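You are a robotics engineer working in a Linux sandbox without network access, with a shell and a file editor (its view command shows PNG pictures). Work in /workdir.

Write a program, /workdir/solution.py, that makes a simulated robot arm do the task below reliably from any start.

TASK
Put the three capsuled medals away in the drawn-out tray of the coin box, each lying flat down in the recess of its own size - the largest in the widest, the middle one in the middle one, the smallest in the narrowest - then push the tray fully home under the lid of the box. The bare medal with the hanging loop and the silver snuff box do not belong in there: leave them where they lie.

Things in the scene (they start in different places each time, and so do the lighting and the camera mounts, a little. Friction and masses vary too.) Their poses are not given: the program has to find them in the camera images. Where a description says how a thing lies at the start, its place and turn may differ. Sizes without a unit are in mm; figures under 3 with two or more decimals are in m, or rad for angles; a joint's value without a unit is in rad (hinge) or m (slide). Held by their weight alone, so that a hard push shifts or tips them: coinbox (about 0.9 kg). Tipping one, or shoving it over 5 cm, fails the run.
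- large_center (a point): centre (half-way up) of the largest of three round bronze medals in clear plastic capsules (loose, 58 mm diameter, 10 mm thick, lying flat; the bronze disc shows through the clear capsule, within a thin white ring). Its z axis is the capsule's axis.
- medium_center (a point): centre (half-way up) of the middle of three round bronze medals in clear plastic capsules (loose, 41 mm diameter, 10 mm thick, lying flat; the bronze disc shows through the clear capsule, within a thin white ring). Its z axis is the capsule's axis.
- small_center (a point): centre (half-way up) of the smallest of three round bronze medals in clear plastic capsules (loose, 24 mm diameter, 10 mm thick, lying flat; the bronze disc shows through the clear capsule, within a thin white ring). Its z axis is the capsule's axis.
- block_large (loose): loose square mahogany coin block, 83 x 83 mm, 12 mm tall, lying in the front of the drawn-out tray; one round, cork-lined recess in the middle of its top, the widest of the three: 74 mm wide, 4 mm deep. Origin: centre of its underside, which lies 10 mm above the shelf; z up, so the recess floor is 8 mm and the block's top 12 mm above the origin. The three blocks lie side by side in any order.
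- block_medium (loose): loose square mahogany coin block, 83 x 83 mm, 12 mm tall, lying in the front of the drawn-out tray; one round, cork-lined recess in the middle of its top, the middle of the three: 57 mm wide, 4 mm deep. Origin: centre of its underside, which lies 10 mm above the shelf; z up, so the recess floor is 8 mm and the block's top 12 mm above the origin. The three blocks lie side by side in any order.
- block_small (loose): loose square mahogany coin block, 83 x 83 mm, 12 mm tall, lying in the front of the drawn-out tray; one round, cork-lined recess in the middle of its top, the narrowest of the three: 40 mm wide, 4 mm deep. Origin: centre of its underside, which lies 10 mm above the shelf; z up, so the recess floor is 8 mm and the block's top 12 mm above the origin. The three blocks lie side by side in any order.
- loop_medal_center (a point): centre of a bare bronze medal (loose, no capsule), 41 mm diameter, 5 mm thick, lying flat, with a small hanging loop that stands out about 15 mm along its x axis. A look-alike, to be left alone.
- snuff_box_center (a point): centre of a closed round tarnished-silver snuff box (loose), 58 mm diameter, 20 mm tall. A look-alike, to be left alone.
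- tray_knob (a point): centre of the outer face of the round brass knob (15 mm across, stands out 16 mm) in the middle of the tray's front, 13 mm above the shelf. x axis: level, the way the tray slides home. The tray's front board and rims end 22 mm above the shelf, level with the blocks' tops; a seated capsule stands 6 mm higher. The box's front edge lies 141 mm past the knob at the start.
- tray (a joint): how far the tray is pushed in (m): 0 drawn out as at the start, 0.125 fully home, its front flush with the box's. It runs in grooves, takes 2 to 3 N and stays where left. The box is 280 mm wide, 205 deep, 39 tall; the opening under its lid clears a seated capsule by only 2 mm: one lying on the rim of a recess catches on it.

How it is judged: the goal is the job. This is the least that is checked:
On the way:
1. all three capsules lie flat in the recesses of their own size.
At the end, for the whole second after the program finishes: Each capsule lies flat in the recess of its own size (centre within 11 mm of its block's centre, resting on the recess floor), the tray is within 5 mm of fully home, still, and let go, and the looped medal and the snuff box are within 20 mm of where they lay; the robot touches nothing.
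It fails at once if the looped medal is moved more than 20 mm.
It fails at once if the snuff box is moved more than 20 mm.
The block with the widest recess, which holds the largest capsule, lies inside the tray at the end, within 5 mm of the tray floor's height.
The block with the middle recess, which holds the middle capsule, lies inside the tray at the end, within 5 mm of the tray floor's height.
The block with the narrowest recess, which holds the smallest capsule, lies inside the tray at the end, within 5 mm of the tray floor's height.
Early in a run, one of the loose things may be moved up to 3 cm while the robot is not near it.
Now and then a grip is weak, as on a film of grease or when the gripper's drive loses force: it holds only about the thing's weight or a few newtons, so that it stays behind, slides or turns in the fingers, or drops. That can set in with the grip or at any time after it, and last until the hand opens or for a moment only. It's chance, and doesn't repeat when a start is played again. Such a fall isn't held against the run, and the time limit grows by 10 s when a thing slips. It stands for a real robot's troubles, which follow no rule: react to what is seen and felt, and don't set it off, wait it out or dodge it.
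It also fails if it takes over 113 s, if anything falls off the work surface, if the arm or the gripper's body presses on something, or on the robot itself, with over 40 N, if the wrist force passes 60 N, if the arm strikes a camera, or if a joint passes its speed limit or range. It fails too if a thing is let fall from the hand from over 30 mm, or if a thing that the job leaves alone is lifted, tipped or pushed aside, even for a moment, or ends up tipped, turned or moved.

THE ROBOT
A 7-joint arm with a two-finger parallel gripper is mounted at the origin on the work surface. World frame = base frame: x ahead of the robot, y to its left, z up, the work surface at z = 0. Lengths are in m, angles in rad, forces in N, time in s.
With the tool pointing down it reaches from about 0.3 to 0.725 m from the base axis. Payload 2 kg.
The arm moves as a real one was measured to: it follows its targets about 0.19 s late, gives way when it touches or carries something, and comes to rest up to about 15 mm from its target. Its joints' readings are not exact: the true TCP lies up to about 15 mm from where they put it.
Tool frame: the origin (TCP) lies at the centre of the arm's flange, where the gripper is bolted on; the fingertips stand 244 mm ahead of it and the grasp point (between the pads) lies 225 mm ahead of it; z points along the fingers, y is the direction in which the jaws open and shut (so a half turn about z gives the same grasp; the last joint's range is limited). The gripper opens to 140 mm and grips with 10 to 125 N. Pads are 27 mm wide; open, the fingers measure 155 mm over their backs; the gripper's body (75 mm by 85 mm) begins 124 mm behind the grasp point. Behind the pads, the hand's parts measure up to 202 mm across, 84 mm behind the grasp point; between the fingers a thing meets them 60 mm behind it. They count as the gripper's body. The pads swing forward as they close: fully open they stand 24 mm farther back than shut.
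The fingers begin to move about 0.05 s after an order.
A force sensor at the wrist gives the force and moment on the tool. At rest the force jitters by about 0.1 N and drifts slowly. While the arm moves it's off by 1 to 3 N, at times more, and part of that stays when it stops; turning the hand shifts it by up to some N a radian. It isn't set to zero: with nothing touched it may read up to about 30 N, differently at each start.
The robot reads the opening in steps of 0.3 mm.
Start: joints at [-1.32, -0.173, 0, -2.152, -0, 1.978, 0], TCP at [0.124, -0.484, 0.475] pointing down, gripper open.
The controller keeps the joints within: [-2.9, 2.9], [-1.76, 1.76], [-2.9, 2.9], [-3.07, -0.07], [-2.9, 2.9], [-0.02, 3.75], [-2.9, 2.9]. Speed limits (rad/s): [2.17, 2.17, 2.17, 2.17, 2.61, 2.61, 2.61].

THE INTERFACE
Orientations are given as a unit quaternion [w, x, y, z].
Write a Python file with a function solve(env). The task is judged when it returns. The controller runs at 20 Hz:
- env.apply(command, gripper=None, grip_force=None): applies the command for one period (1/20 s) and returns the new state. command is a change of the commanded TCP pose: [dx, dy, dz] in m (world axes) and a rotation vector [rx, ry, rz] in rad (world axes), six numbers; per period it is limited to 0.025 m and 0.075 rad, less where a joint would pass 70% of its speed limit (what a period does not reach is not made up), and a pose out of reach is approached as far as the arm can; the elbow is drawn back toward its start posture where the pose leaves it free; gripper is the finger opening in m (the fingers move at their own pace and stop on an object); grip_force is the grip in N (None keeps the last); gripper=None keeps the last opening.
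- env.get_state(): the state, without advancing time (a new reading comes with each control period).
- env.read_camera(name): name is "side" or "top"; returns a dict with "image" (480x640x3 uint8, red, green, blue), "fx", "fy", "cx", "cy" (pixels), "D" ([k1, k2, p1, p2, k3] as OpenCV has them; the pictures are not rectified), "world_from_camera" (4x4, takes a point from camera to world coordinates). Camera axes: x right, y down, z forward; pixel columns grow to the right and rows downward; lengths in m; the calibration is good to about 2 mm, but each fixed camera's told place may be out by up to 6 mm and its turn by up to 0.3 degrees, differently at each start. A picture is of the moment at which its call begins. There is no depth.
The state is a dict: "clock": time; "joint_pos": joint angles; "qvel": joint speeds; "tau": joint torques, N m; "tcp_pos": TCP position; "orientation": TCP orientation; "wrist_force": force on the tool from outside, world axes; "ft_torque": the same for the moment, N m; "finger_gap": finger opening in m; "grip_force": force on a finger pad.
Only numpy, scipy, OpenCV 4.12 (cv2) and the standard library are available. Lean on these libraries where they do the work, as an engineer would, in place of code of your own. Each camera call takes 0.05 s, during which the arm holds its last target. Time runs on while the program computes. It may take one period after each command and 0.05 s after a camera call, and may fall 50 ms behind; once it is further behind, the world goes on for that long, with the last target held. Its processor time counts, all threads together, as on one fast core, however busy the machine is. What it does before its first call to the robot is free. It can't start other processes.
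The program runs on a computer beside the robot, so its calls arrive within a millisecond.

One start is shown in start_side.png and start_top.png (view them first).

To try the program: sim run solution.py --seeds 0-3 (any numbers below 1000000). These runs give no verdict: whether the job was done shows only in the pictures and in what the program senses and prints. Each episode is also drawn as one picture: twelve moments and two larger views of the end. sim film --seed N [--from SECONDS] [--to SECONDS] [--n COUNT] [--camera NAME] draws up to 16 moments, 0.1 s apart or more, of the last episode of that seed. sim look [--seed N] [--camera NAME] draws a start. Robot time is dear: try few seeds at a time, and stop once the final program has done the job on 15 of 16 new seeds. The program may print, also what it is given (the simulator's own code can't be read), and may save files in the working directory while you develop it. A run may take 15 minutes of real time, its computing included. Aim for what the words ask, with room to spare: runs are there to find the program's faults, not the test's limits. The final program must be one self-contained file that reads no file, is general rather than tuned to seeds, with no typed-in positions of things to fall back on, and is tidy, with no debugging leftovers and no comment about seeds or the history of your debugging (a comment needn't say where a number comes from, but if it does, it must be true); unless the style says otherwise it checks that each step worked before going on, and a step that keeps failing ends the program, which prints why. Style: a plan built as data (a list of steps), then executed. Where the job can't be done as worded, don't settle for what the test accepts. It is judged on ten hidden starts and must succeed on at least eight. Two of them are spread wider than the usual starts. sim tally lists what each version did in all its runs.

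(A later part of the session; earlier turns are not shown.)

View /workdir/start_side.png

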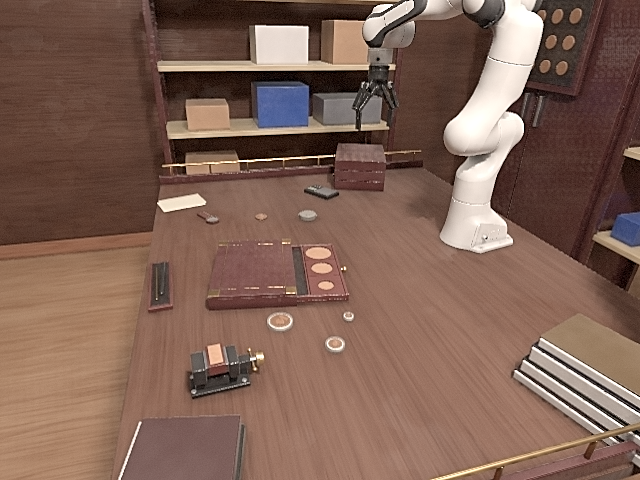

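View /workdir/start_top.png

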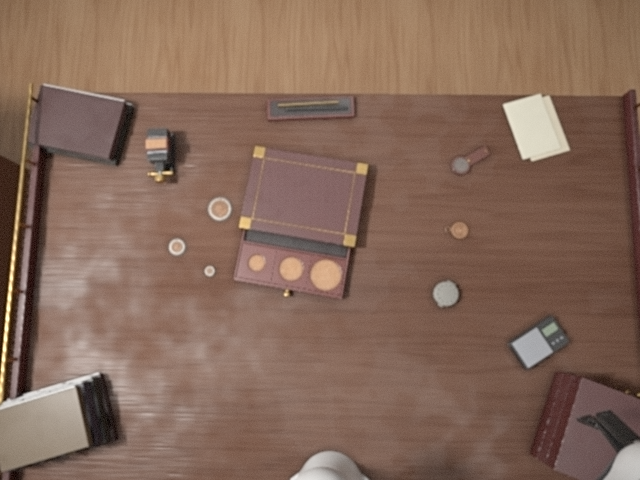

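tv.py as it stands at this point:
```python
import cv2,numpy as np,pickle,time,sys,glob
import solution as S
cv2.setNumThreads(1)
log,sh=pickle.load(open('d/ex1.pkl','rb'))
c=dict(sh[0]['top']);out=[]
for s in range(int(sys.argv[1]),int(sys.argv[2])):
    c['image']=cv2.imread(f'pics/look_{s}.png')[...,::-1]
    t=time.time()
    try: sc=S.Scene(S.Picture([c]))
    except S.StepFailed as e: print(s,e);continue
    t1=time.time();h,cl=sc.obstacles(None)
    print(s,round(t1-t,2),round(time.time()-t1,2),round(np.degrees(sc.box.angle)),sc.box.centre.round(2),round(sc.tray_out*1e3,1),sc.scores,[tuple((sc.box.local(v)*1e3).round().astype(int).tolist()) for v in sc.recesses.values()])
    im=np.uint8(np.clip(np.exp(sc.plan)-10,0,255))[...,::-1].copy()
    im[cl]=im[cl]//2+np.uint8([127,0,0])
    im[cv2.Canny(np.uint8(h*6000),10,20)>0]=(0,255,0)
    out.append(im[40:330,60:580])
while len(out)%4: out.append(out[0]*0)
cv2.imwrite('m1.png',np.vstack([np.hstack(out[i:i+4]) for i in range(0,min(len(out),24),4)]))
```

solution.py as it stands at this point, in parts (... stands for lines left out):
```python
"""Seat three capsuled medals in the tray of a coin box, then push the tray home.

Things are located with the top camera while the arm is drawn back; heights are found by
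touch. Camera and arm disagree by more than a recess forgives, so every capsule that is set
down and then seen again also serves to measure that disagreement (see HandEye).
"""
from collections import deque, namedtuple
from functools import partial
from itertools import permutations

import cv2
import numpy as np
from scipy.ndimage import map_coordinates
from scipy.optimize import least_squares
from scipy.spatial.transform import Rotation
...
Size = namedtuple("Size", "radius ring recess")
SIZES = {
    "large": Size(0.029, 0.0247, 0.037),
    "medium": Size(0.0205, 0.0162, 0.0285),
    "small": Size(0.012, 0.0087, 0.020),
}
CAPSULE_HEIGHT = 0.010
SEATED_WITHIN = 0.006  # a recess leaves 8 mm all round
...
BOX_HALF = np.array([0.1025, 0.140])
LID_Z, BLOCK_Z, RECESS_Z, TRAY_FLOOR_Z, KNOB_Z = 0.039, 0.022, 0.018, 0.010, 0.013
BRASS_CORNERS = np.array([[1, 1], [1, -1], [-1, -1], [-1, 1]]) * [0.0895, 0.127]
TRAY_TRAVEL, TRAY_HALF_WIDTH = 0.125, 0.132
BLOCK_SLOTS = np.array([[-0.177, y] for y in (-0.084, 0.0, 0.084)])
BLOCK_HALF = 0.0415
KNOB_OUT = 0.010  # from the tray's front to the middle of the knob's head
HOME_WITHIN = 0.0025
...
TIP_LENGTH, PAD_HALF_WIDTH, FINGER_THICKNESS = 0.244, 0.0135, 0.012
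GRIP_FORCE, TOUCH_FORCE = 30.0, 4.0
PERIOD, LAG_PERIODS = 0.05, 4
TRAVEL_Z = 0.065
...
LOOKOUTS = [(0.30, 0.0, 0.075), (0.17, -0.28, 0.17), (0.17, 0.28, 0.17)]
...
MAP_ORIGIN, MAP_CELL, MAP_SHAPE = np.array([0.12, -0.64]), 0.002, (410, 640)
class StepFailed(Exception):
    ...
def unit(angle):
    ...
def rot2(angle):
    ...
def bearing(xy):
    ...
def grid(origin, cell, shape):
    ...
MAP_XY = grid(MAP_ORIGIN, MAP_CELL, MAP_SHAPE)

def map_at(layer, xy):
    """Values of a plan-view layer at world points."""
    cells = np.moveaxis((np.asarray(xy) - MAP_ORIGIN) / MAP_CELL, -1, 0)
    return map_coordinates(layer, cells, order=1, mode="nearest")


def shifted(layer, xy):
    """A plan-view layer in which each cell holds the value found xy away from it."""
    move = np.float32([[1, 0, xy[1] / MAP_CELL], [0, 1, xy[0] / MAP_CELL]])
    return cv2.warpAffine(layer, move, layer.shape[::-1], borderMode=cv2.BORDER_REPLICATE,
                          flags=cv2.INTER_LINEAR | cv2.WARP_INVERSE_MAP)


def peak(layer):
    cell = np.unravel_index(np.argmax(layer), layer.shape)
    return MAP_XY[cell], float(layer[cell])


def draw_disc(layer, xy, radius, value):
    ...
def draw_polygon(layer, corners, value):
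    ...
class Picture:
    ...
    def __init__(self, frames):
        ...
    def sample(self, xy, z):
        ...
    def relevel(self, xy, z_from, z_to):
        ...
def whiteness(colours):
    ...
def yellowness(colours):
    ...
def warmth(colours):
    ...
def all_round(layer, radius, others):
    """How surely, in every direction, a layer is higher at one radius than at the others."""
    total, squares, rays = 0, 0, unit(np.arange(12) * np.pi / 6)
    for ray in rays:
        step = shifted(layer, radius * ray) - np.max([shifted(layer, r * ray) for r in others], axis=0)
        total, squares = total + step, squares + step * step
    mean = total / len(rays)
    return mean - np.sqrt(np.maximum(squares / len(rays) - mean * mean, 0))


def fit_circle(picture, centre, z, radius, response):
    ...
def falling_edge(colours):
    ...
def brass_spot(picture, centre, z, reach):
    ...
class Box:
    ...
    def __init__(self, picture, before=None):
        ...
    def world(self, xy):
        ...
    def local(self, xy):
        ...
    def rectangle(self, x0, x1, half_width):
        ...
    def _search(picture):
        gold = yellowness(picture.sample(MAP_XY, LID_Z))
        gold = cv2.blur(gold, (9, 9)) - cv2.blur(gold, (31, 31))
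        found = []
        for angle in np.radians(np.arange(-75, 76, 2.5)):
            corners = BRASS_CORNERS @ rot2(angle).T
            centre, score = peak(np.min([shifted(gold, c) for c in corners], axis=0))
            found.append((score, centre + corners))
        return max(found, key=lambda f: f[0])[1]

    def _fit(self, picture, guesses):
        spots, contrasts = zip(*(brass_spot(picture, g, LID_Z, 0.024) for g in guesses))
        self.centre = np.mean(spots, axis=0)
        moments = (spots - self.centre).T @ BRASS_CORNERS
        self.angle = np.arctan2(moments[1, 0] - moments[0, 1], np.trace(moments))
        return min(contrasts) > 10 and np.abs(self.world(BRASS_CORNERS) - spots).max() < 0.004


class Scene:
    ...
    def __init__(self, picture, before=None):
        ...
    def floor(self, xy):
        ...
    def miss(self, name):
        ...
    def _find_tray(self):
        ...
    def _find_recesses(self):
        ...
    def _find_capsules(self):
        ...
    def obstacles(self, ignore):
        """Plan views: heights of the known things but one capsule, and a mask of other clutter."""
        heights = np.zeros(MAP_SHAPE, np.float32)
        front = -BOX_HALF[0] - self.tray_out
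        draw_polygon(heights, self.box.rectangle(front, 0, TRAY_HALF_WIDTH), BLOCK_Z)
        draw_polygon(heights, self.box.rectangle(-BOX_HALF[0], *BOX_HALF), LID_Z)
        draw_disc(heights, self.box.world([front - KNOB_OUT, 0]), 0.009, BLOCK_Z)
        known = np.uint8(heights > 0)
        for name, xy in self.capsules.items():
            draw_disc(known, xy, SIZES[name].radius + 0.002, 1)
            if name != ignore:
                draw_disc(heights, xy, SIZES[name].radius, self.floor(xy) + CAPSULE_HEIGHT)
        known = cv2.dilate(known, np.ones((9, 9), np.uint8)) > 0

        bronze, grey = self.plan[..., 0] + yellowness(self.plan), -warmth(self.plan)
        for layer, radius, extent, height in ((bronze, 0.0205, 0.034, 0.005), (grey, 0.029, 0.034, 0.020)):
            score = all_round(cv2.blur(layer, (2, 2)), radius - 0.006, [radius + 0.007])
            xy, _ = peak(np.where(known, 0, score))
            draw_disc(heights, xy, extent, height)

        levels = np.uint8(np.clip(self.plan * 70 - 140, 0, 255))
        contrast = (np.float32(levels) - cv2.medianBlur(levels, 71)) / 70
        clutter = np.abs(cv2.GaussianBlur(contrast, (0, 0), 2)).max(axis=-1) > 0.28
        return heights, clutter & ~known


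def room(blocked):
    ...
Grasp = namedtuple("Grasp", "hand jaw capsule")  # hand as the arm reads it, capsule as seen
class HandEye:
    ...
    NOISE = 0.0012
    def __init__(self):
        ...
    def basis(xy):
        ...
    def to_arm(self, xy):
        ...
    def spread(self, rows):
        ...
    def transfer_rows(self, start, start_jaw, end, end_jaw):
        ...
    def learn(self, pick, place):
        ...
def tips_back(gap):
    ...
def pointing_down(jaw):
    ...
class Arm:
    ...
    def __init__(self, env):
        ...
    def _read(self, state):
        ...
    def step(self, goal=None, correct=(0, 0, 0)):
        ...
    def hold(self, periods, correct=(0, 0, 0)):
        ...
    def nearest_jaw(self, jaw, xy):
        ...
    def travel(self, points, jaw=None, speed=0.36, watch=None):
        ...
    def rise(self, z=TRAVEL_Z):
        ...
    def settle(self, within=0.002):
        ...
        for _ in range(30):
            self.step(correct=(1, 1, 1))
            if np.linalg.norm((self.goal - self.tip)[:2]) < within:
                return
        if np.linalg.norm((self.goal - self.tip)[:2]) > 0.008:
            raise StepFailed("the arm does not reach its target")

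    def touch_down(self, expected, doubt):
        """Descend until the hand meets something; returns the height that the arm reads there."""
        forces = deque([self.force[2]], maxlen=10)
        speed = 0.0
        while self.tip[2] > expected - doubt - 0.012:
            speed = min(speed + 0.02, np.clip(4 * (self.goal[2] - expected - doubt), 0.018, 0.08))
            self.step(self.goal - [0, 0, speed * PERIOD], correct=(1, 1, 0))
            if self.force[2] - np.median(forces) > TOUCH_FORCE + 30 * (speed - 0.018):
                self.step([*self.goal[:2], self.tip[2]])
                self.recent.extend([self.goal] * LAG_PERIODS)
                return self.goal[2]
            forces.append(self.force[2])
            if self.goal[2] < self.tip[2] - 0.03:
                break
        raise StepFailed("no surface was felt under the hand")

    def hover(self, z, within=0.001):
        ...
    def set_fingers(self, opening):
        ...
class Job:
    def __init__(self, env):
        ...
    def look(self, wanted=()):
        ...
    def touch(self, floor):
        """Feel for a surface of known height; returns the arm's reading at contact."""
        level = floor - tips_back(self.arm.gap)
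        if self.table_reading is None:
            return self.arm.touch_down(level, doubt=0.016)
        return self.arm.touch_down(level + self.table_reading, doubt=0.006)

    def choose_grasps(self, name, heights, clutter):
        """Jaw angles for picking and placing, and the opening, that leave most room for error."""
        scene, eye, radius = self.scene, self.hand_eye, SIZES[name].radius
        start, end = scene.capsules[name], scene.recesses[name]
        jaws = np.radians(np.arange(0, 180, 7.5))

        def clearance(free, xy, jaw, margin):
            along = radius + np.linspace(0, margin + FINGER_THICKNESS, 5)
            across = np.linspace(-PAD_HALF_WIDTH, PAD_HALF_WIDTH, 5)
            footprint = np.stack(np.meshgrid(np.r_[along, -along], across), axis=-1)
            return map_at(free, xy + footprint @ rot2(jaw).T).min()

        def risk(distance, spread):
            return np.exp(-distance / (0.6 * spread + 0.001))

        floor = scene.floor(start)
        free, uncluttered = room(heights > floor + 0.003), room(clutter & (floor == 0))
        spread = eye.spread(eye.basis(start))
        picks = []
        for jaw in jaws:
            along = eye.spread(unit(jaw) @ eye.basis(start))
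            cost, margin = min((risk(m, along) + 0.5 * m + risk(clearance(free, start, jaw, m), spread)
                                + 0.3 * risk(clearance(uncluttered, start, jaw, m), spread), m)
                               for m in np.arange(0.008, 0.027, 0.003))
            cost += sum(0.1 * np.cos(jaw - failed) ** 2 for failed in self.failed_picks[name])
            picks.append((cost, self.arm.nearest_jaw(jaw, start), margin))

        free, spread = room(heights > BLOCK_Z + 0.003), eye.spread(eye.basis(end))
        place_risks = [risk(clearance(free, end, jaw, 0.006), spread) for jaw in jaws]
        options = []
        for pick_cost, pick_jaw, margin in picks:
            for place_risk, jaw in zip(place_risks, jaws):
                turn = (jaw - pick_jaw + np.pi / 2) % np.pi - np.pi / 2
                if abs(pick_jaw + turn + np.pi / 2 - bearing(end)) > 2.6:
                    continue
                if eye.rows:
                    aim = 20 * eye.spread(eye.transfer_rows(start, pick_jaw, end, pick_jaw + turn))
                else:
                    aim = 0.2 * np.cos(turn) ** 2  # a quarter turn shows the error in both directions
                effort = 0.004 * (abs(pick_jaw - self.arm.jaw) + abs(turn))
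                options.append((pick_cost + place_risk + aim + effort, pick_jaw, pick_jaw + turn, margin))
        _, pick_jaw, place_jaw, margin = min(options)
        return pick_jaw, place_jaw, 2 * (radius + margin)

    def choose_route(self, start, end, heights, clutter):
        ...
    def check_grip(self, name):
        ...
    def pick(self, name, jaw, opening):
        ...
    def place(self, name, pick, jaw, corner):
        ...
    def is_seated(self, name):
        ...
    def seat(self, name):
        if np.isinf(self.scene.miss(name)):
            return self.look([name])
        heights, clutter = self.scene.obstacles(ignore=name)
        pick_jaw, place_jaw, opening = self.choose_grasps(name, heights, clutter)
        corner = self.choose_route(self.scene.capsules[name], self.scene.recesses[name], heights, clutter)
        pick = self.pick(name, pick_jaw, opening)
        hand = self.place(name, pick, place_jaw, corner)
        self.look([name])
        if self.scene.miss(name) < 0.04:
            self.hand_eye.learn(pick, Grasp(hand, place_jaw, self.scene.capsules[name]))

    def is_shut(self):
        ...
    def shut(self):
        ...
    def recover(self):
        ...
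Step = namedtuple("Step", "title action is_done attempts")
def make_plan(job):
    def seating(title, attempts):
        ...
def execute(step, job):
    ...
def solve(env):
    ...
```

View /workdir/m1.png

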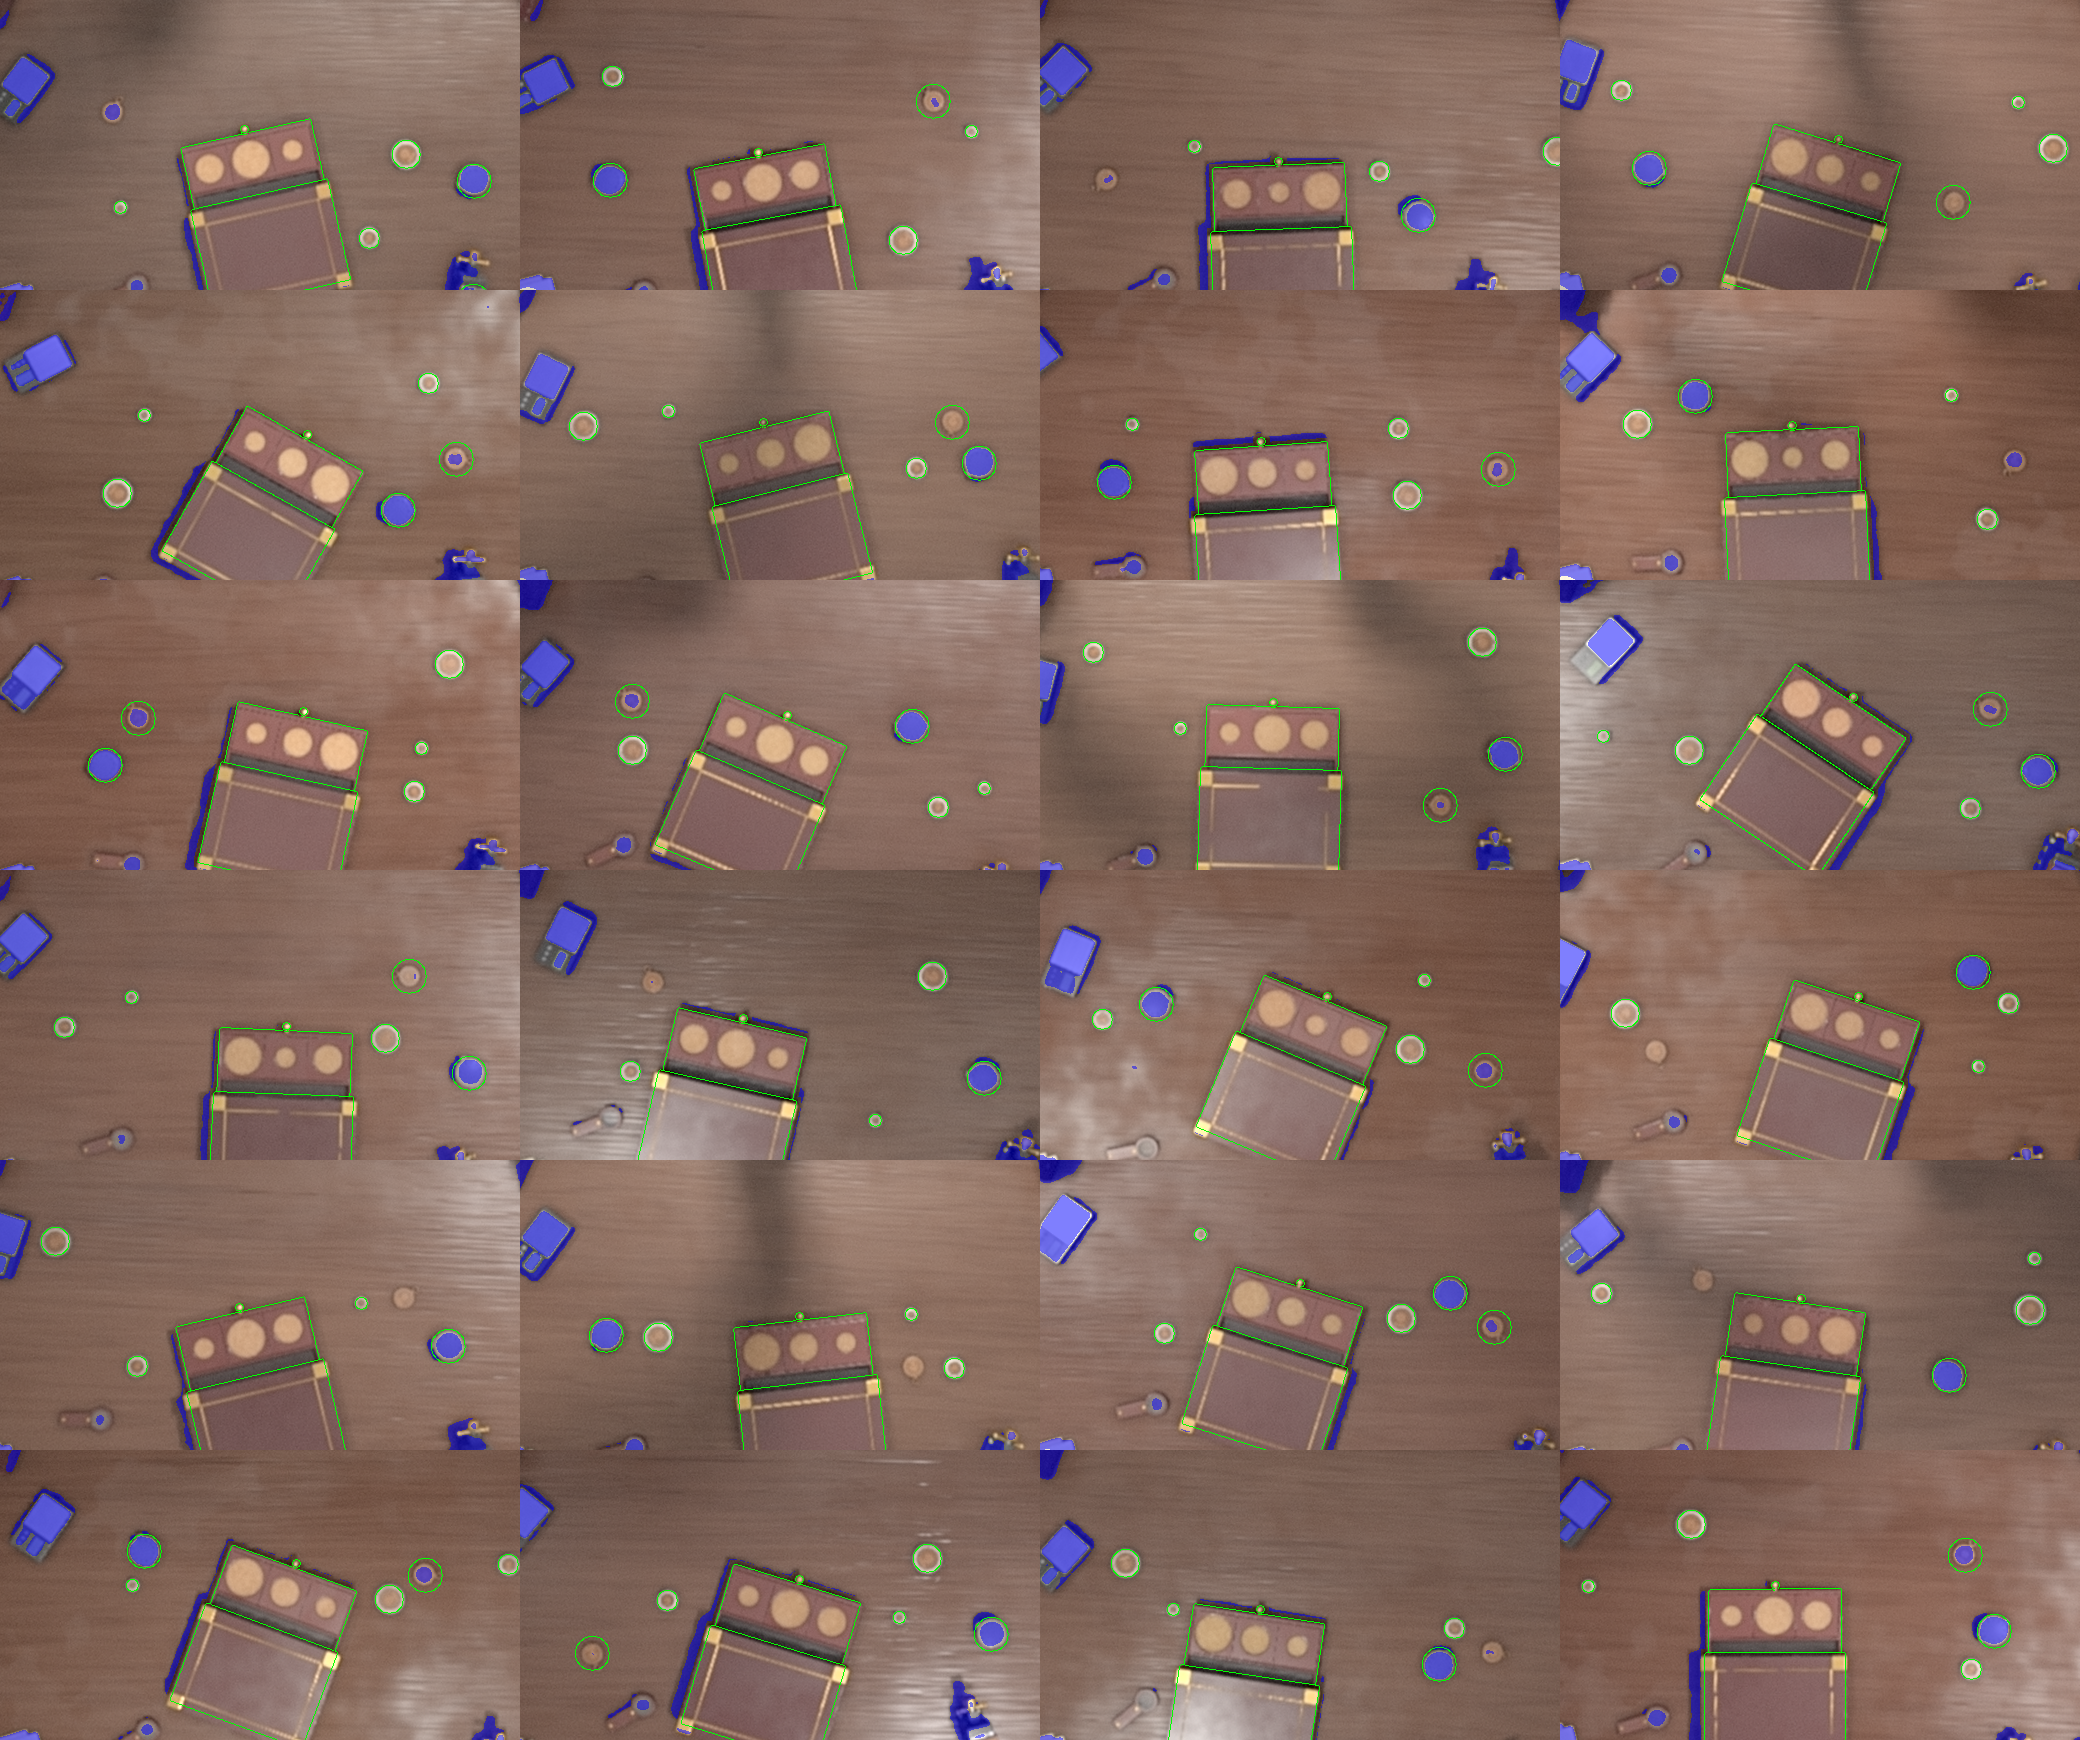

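```bash
cd /workdir; python3 - <<'E'
s=open('solution.py').read()
a=s.index('def shifted');b=s.index('def peak')
s=s[:a]+'''def shifted(layer, xy):
    """A plan-view layer in which each cell holds the value found xy away from it."""
    rows, cols = layer.shape
    return cv2.getRectSubPix(layer, (cols, rows),
                             ((cols - 1) / 2 + xy[1] / MAP_CELL, (rows - 1) / 2 + xy[0] / MAP_CELL))


'''+s[b:]
s=s.replace("step = shifted(layer, radius * ray) - np.max([shifted(layer, r * ray) for r in others], axis=0)","step = shifted(layer, radius * ray) - reduce(np.maximum, (shifted(layer, r * ray) for r in others))")
s=s.replace("peak(np.min([shifted(gold, c) for c in corners], axis=0))","peak(reduce(np.minimum, (shifted(gold, c) for c in corners)))")
s=s.replace("import partial","import partial, reduce")
s=s.replace('''            xy, _ = peak(np.where(known, 0, score))
            draw_disc(heights, xy, extent, height)
''','''            score[known] = 0
            for _ in range(4):
                xy, best = peak(score)
                if best < 0.08:
                    break
                draw_disc(heights, xy, extent, max(height, float(map_at(heights, [xy])[0])))
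                draw_disc(score, xy, 2 * radius, 0)
''')
open('solution.py','w').write(s)
E
python3 tv.py 17 41 | cut -c1-100; cat > t2.py <<'E'
import cv2,numpy as np,pickle,cProfile
import solution as S
cv2.setNumThreads(1)
log,sh=pickle.load(open('d/ex1.pkl','rb'))
c=dict(sh[0]['top'])
p=S.Picture([c]);sc=S.Scene(p)
cProfile.run('S.Scene(p,sc)',sort='cumtime')
c['image']=cv2.imread(f'pics/look_33.png')[...,::-1]
p=S.Picture([c]);g=S.Box._search(p);print(g,[S.brass_spot(p,x,.039,.024) for x in g])
E
python3 t2.py >o.txt; head -25 o.txt; tail -5 o.txt
```

View /workdir/pics/look_33.png

View /workdir/m1.png

```text
17 0.21 0.05 13 [0.73 0.01] 130.3 {'large': 0.36, 'medium': 0.41, 'small': 0.25} [(-183, 1), (-183, 
18 0.19 0.05 6 [0.75 0.07] 126.0 {'large': 0.31, 'medium': 0.42, 'small': 0.31} [(-180, -83), (-180,
19 0.18 0.05 -18 [ 0.67 -0.07] 124.2 {'large': 0.38, 'medium': 0.29, 'small': 0.18} [(-179, -84), (-
20 0.18 0.05 -8 [ 0.71 -0.07] 127.9 {'large': 0.38, 'medium': 0.37, 'small': 0.37} [(-181, 83), (-18
21 0.19 0.05 -20 [ 0.65 -0.01] 128.1 {'large': 0.27, 'medium': 0.34, 'small': 0.27} [(-181, -87), (-
22 0.18 0.05 -17 [ 0.69 -0.03] 130.5 {'large': 0.39, 'medium': 0.46, 'small': 0.26} [(-183, -1), (-1
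23 0.18 0.05 -9 [ 0.75 -0.12] 125.4 {'large': 0.35, 'medium': 0.41, 'small': 0.28} [(-179, -83), (-1
24 0.17 0.05 0 [ 0.71 -0.09] 126.4 {'large': 0.45, 'medium': 0.3, 'small': 0.29} [(-180, -1), (-180,
25 0.18 0.06 0 [ 0.75 -0.1 ] 123.9 {'large': 0.27, 'medium': 0.34, 'small': 0.24} [(-179, 2), (-178,
26 0.18 0.05 3 [0.72 0.07] 125.5 {'large': 0.36, 'medium': 0.45, 'small': 0.32} [(-178, -1), (-178, 
27 0.17 0.05 -10 [ 0.74 -0.15] 125.4 {'large': 0.39, 'medium': 0.39, 'small': 0.28} [(-180, 0), (-18
28 0.17 0.05 -5 [ 0.65 -0.07] 125.9 {'large': 0.32, 'medium': 0.34, 'small': 0.25} [(-179, -83), (-1
29 0.17 0.05 11 [ 0.71 -0.09] 130.6 {'large': 0.3, 'medium': 0.41, 'small': 0.33} [(-183, -86), (-18
30 0.18 0.05 11 [0.67 0.04] 128.6 {'large': 0.24, 'medium': 0.34, 'small': 0.29} [(-181, 1), (-181, 
31 0.18 0.05 -5 [0.71 0.09] 125.7 {'large': 0.42, 'medium': 0.5, 'small': 0.29} [(-177, -1), (-178, 
32 0.18 0.05 4 [0.69 0.02] 130.3 {'large': 0.38, 'medium': 0.22, 'small': 0.14} [(-183, -86), (-183,
33 the coin box is not to be seen
34 0.17 0.05 -8 [0.67 0.02] 123.5 {'large': 0.38, 'medium': 0.35, 'small': 0.25} [(-178, 84), (-177,
35 0.17 0.05 12 [ 0.72 -0.03] 130.9 {'large': 0.33, 'medium': 0.33, 'small': 0.22} [(-182, 1), (-183
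36 0.17 0.05 11 [ 0.71 -0.02] 129.1 {'large': 0.32, 'medium': 0.37, 'small': 0.32} [(-181, -85), (-1
37 0.17 0.05 -16 [ 0.69 -0.09] 129.8 {'large': 0.43, 'medium': 0.41, 'small': 0.21} [(-181, 86), (-1
38 0.18 0.05 2 [ 0.75 -0.01] 127.2 {'large': 0.38, 'medium': 0.33, 'small': 0.27} [(-181, 2), (-181,
39 0.19 0.07 -12 [0.68 0.11] 123.8 {'large': 0.18, 'medium': 0.36, 'small': 0.36} [(-178, -1), (-177
40 0.26 0.08 -4 [ 0.69 -0.02] 126.5 {'large': 0.36, 'medium': 0.35, 'small': 0.29} [(-179, 0), (-179
         31231 function calls (31164 primitive calls) in 0.157 seconds

   Ordered by: cumulative time

   ncalls  tottime  percall  cumtime  percall filename:lineno(function)
        1    0.000    0.000    0.157    0.157 {built-in method builtins.exec}
        1    0.000    0.000    0.157    0.157 <string>:1(<module>)
        1    0.000    0.000    0.157    0.157 solution.py:220(__init__)
        1    0.002    0.002    0.084    0.084 solution.py:278(_find_capsules)
        6    0.001    0.000    0.055    0.009 solution.py:152(fit_circle)
       12    0.000    0.000    0.049    0.004 _util.py:684(inner)
       12    0.001    0.000    0.049    0.004 least_squares.py:266(least_squares)
       37    0.024    0.001    0.041    0.001 solution.py:110(sample)
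        1    0.000    0.000    0.040    0.040 solution.py:260(_find_recesses)
        3    0.019    0.006    0.039    0.013 solution.py:142(all_round)
       12    0.000    0.000    0.039    0.003 trf.py:113(trf)
       12    0.002    0.000    0.039    0.003 trf.py:415(trf_no_bounds)
       67    0.002    0.000    0.018    0.000 _numdiff.py:278(approx_derivative)
      126    0.001    0.000    0.018    0.000 solution.py:78(shifted)
      126    0.017    0.000    0.017    0.000 {getRectSubPix}
       67    0.000    0.000    0.017    0.000 _differentiable_functions.py:739(jac)
       37    0.017    0.000    0.017    0.000 {remap}
       67    0.000    0.000    0.016    0.000 _differentiable_functions.py:702(_update_jac)
       55    0.001    0.000    0.016    0.000 _differentiable_functions.py:438(__call__)
       36    0.005    0.000    0.015    0.000 {built-in method _functools.reduce}

[[ 0.80015749  0.10959559]
 [ 0.83331114 -0.1422314 ]
 [ 0.65584251 -0.16559559]
 [ 0.62268886  0.0862314 ]] [(array([0.80225678, 0.11505774]), np.float32(38.19004)), (array([ 0.83622237, -0.14604997]), np.float32(36.002144)), (array([ 0.65042481, -0.16808072]), np.float32(39.29184)), (array([0.61678044, 0.09139246]), np.float32(41.050697))]
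```

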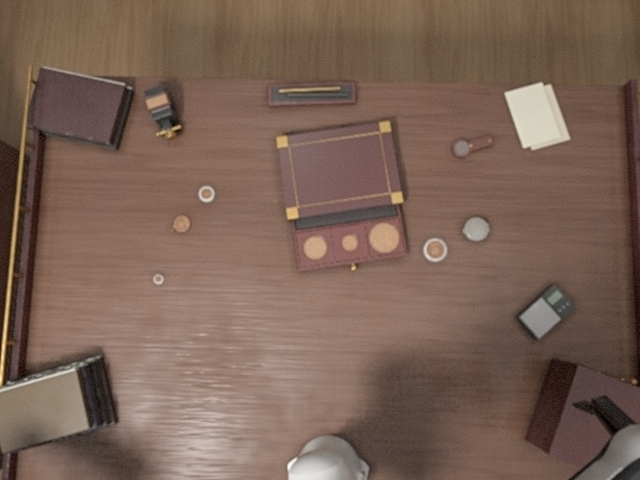

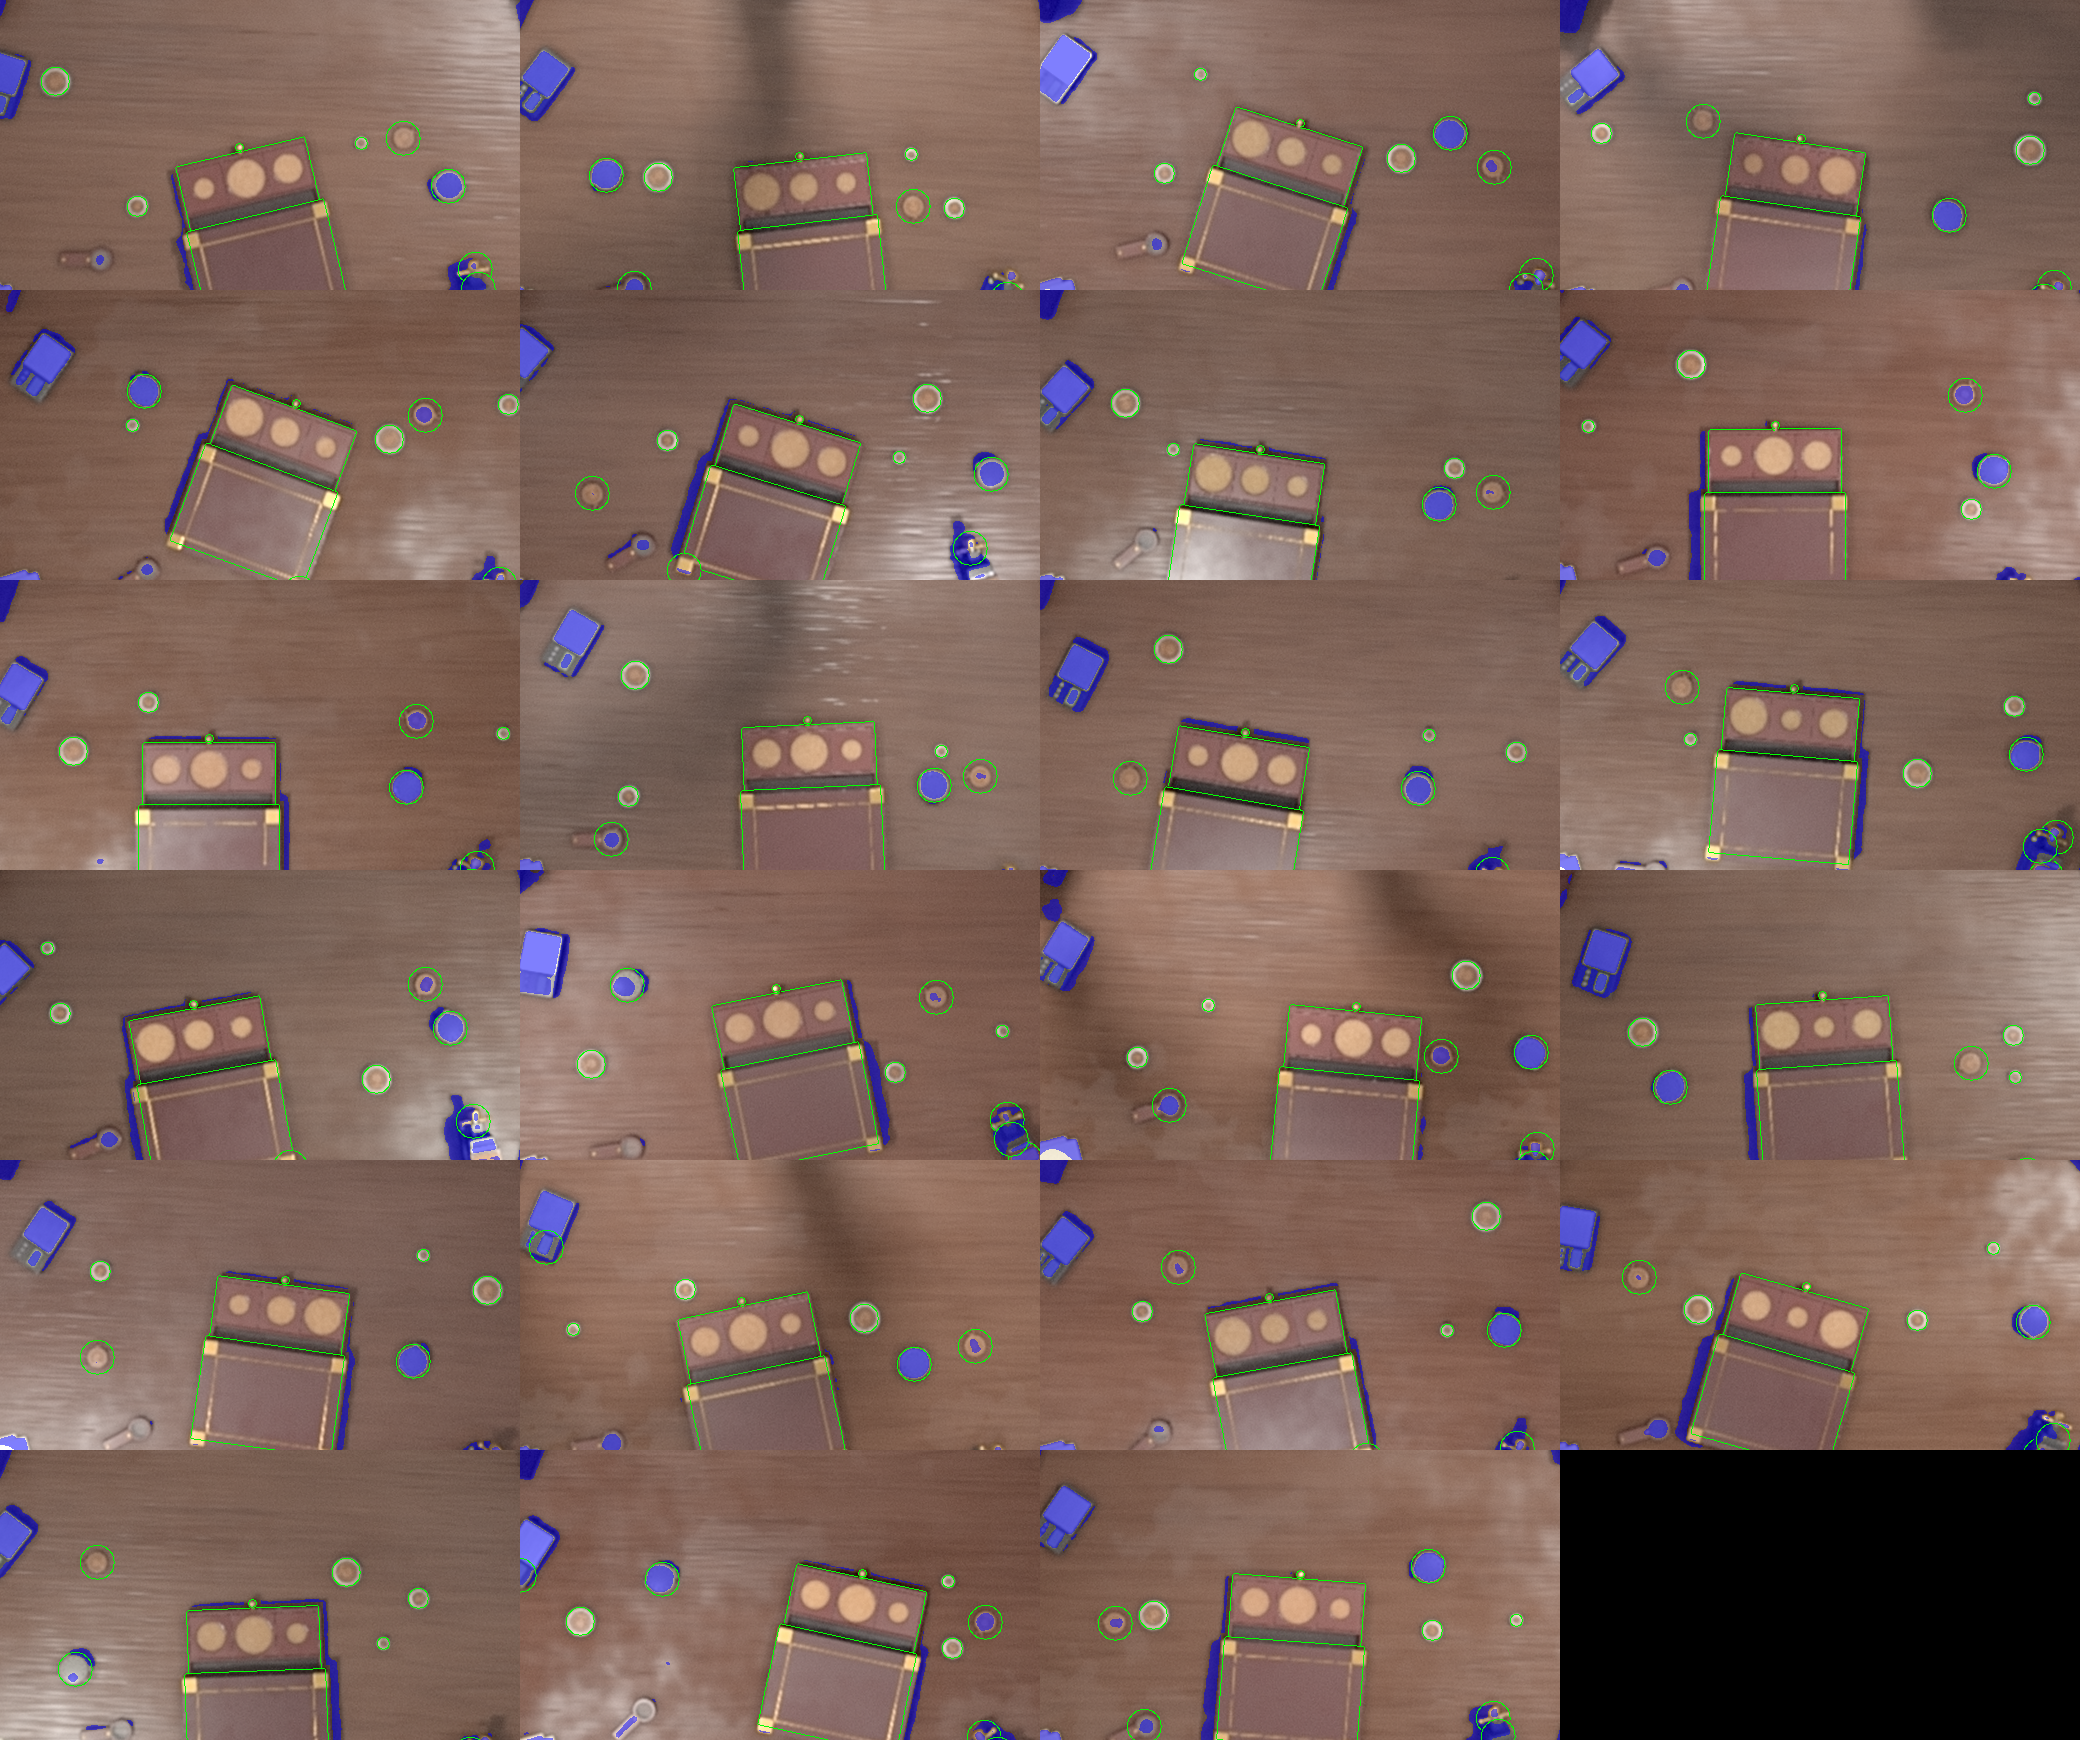

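```bash
cd /workdir; sed -i 's/spots).max() < 0.004/spots).max() < 0.006/' solution.py
cat > dbg_tail.py <<'E'

import pickle as _pk
np.set_printoptions(precision=1,suppress=True,linewidth=200)
_L=[];_P=[]
def _wrap(cls,name,fmt):
    f=getattr(cls,name)
    def g(self,*a,**k):
        r=f(self,*a,**k); m=fmt(self,r,*a)
        if m: print(f"{_L[-1][0] if _L else 0:5.1f} {name}",m)
        return r
    setattr(cls,name,g)
_wrap(Arm,'step',lambda s,r,*a:_L.append((s.state['clock'],s.goal.copy(),s.tip.copy(),s.force.copy(),s.gap,s.trim.copy(),s.jaw,s.rot.apply([0,0,1]),s.state['joint_pos'])))
_wrap(Arm,'touch_down',lambda s,r,*a:f"z {r*1e3:.1f} vs {a[0]*1e3:.1f} xyerr {(s.tip-s.goal)[:2]*1e3}")
_wrap(Picture,'__init__',lambda s,r,*a:_P.append(dict(s.camera,image=np.uint8(s.image.round()))))
_wrap(Scene,'__init__',lambda s,r,*a:f"out {s.tray_out*1e3:.1f} box {s.box.centre*1e3} "+' '.join(f"{n[0]}:{(s.capsules[n]-s.recesses[n])*1e3 if s.miss(n)<.05 else s.capsules[n]*1e3}" for n in s.capsules))
_wrap(Job,'choose_grasps',lambda s,r,*a:f"{a[0]} jaws {np.degrees(r[:2])} open {r[2]*1e3:.0f}")
_wrap(Job,'pick',lambda s,r,*a:f"gap {s.arm.gap*1e3:.1f} err {(s.arm.tip-s.arm.goal)*1e3}")
_wrap(HandEye,'learn',lambda s,r,*a:f"off {s.basis(a[1].capsule)@s.mean*1e3} resid {(np.array(s.values)-np.array(s.rows)@s.mean)*1e3} handerr {(a[1].capsule-a[1].hand)*1e3}")
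_solve=solve
def solve(env):
    try:_solve(env)
    finally:
        k=f"{abs(_P[0]['fx'])%1:.4f}"[2:];print('key',k)
        _pk.dump((_L,_P),open(f'd/r_{k}.pkl','wb'))
E
cat > rd.sh <<'E'
cat solution.py dbg_tail.py > dbg.py; sim run dbg.py --seeds $1
E
bash rd.sh 1-2
```

```text
seed 1: ran (72.83 s, 0.83 s of it while the program computed)
  peaks (forces smoothed over 0.04 s; joint_speed as a share of its limit): {'wrist_N': 9.32, 'joint_speed': 0.68}
  printed:
      2.0 __init__ out 124.8 box [689.2  20.5] l:[508.6 291.2] m:[675.1 217.8] s:[ 615.1 -280.1]
      2.0 choose_grasps large jaws [-150. -240.] open 110
      7.8 touch_down z -8.8 vs -13.3 xyerr [ 0.3 -2.2]
      9.2 pick gap 54.0 err [-2.2 -2.1  1.8]
     14.7 touch_down z 18.1 vs 24.2 xyerr [-0.4 -0.2]
     18.7 __init__ out 124.7 box [689.3  20.5] l:[-20.    6.9] m:[675.1 217.8] s:[ 615.2 -280. ]
     18.7 learn off [-7.6 13.3] resid [ 0.5 -0. ] handerr [-19.1   7.1]
     18.7 choose_grasps large jaws [-52.5 -52.5] open 80
     23.2 touch_down z 8.5 vs 20.3 xyerr [-0.5 -0.1]
     24.8 pick gap 55.6 err [0.9 1.1 1.6]
     27.7 touch_down z 15.2 vs 12.3 xyerr [-0.9 -0.2]
     30.9 __init__ out 125.0 box [689.4  20.4] l:[-1.3  1.5] m:[675.1 217.8] s:[ 615.2 -280. ]
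     30.9 learn off [-7.8 13.3] resid [ 0.3 -0.1 -0.2 -2.1] handerr [-10.5  11.5]
     30.9 choose_grasps medium jaws [ 15.  -37.5] open 93
     35.0 touch_down z -4.5 vs -16.2 xyerr [ 2.3 -0.2]
     36.5 pick gap 37.9 err [-3.6 -1.4  2.8]
     42.1 touch_down z 18.8 vs 25.5 xyerr [ 2.2 -0.4]
     45.4 __init__ out 125.0 box [689.4  20.4] l:[-1.3  1.4] m:[-0.8 -1.2] s:[ 615.2 -280. ]
     45.4 learn off [-9.2 13.3] resid [ 0.4 -1.2  0.2 -2.1 -0.6 -1. ] handerr [-9.8 13.4]
     45.4 choose_grasps small jaws [15. 15.] open 70
     50.8 touch_down z -1.4 vs -0.1 xyerr [ 2.2 -1.2]
     52.1 pick gap 21.2 err [-1.5  0.8  1.8]
     57.4 touch_down z 18.1 vs 25.1 xyerr [ 0.6 -0.2]
     59.5 __init__ out 122.0 box [690.5  20.1] l:[-0.5  1.7] m:[-1.2 -0.8] s:[-0.4 -1.3]
     59.5 learn off [-6.7 14.1] resid [-0.1  0.2  0.3 -2.1 -1.4 -0.5  0.9 -0.6] handerr [-4.6  9.8]
     63.6 touch_down z 0.6 vs 1.3 xyerr [ 0.4 -0.1]
     71.4 __init__ out 0.4 box [693.2  20.1] 
    The three capsules are seated and the tray is home.
    key 7417
seed 2: ran (63.21 s, 0.76 s of it while the program computed)
  peaks (forces smoothed over 0.04 s; joint_speed as a share of its limit): {'wrist_N': 9.29, 'joint_speed': 0.67}
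  printed:
      2.0 __init__ out 125.4 box [745.3  -4.4] l:[678.2 237.3] m:[ 371.5 -359.7] s:[456.3 365.2]
      2.0 choose_grasps large jaws [-150. -240.] open 110
      7.6 touch_down z -8.4 vs -13.3 xyerr [1.7 0.8]
      8.9 pick gap 55.3 err [-3.4 -1.8  2.1]
     14.8 touch_down z 16.5 vs 24.5 xyerr [-1.5  0.1]
     19.8 __init__ out 124.2 box [745.3  -4.4] l:[-2.7  5.2] m:[ 381.  -332.5] s:[456.3 365.1]
     19.8 learn off [1.2 3.6] resid [ 0.2 -0.2] handerr [-0.9  2.5]
     19.8 choose_grasps medium jaws [-60.    7.5] open 87
     25.4 touch_down z -4.2 vs -2.6 xyerr [ 1.8 -1.1]
     26.7 pick gap 38.2 err [-1.2  2.6  1.3]
     31.5 touch_down z 23.0 vs 24.5 xyerr [ 1.8 -0.4]
     34.8 __init__ out 124.0 box [745.3  -4.4] l:[-2.6  5.9] m:[ 1.9 -2.1] s:[456.4 365.1]
     34.8 learn off [0.8 3.3] resid [ 0.2 -0.1 -0.  -0.3] handerr [1.  1.7]
     34.8 choose_grasps small jaws [ 15. -75.] open 58
     39.1 touch_down z 0.4 vs 0.6 xyerr [ 1.5 -0.2]
     40.6 pick gap 20.9 err [-1.4 -1.2  1.9]
     46.8 touch_down z 18.4 vs 25.2 xyerr [-0.1 -0.7]
     49.3 __init__ out 123.4 box [745.9  -5.7] l:[-1.9  4.7] m:[ 2.4 -1.8] s:[2.7 4.6]
     49.3 learn off [2.1 4.1] resid [0.4 0.3 0.  0.4 0.1 1.8] handerr [7.3 5.4]
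     53.8 touch_down z 1.0 vs 1.3 xyerr [ 1.7 -1.4]
     61.8 __init__ out 0.9 box [756.9  -2.9] 
    The three capsules are seated and the tray is home.
    key 7417
seed 1 drawn, picture: /workdir/pics/film_3_1.png
seed 2 drawn, picture: /workdir/pics/film_3_2.png
2 run
```

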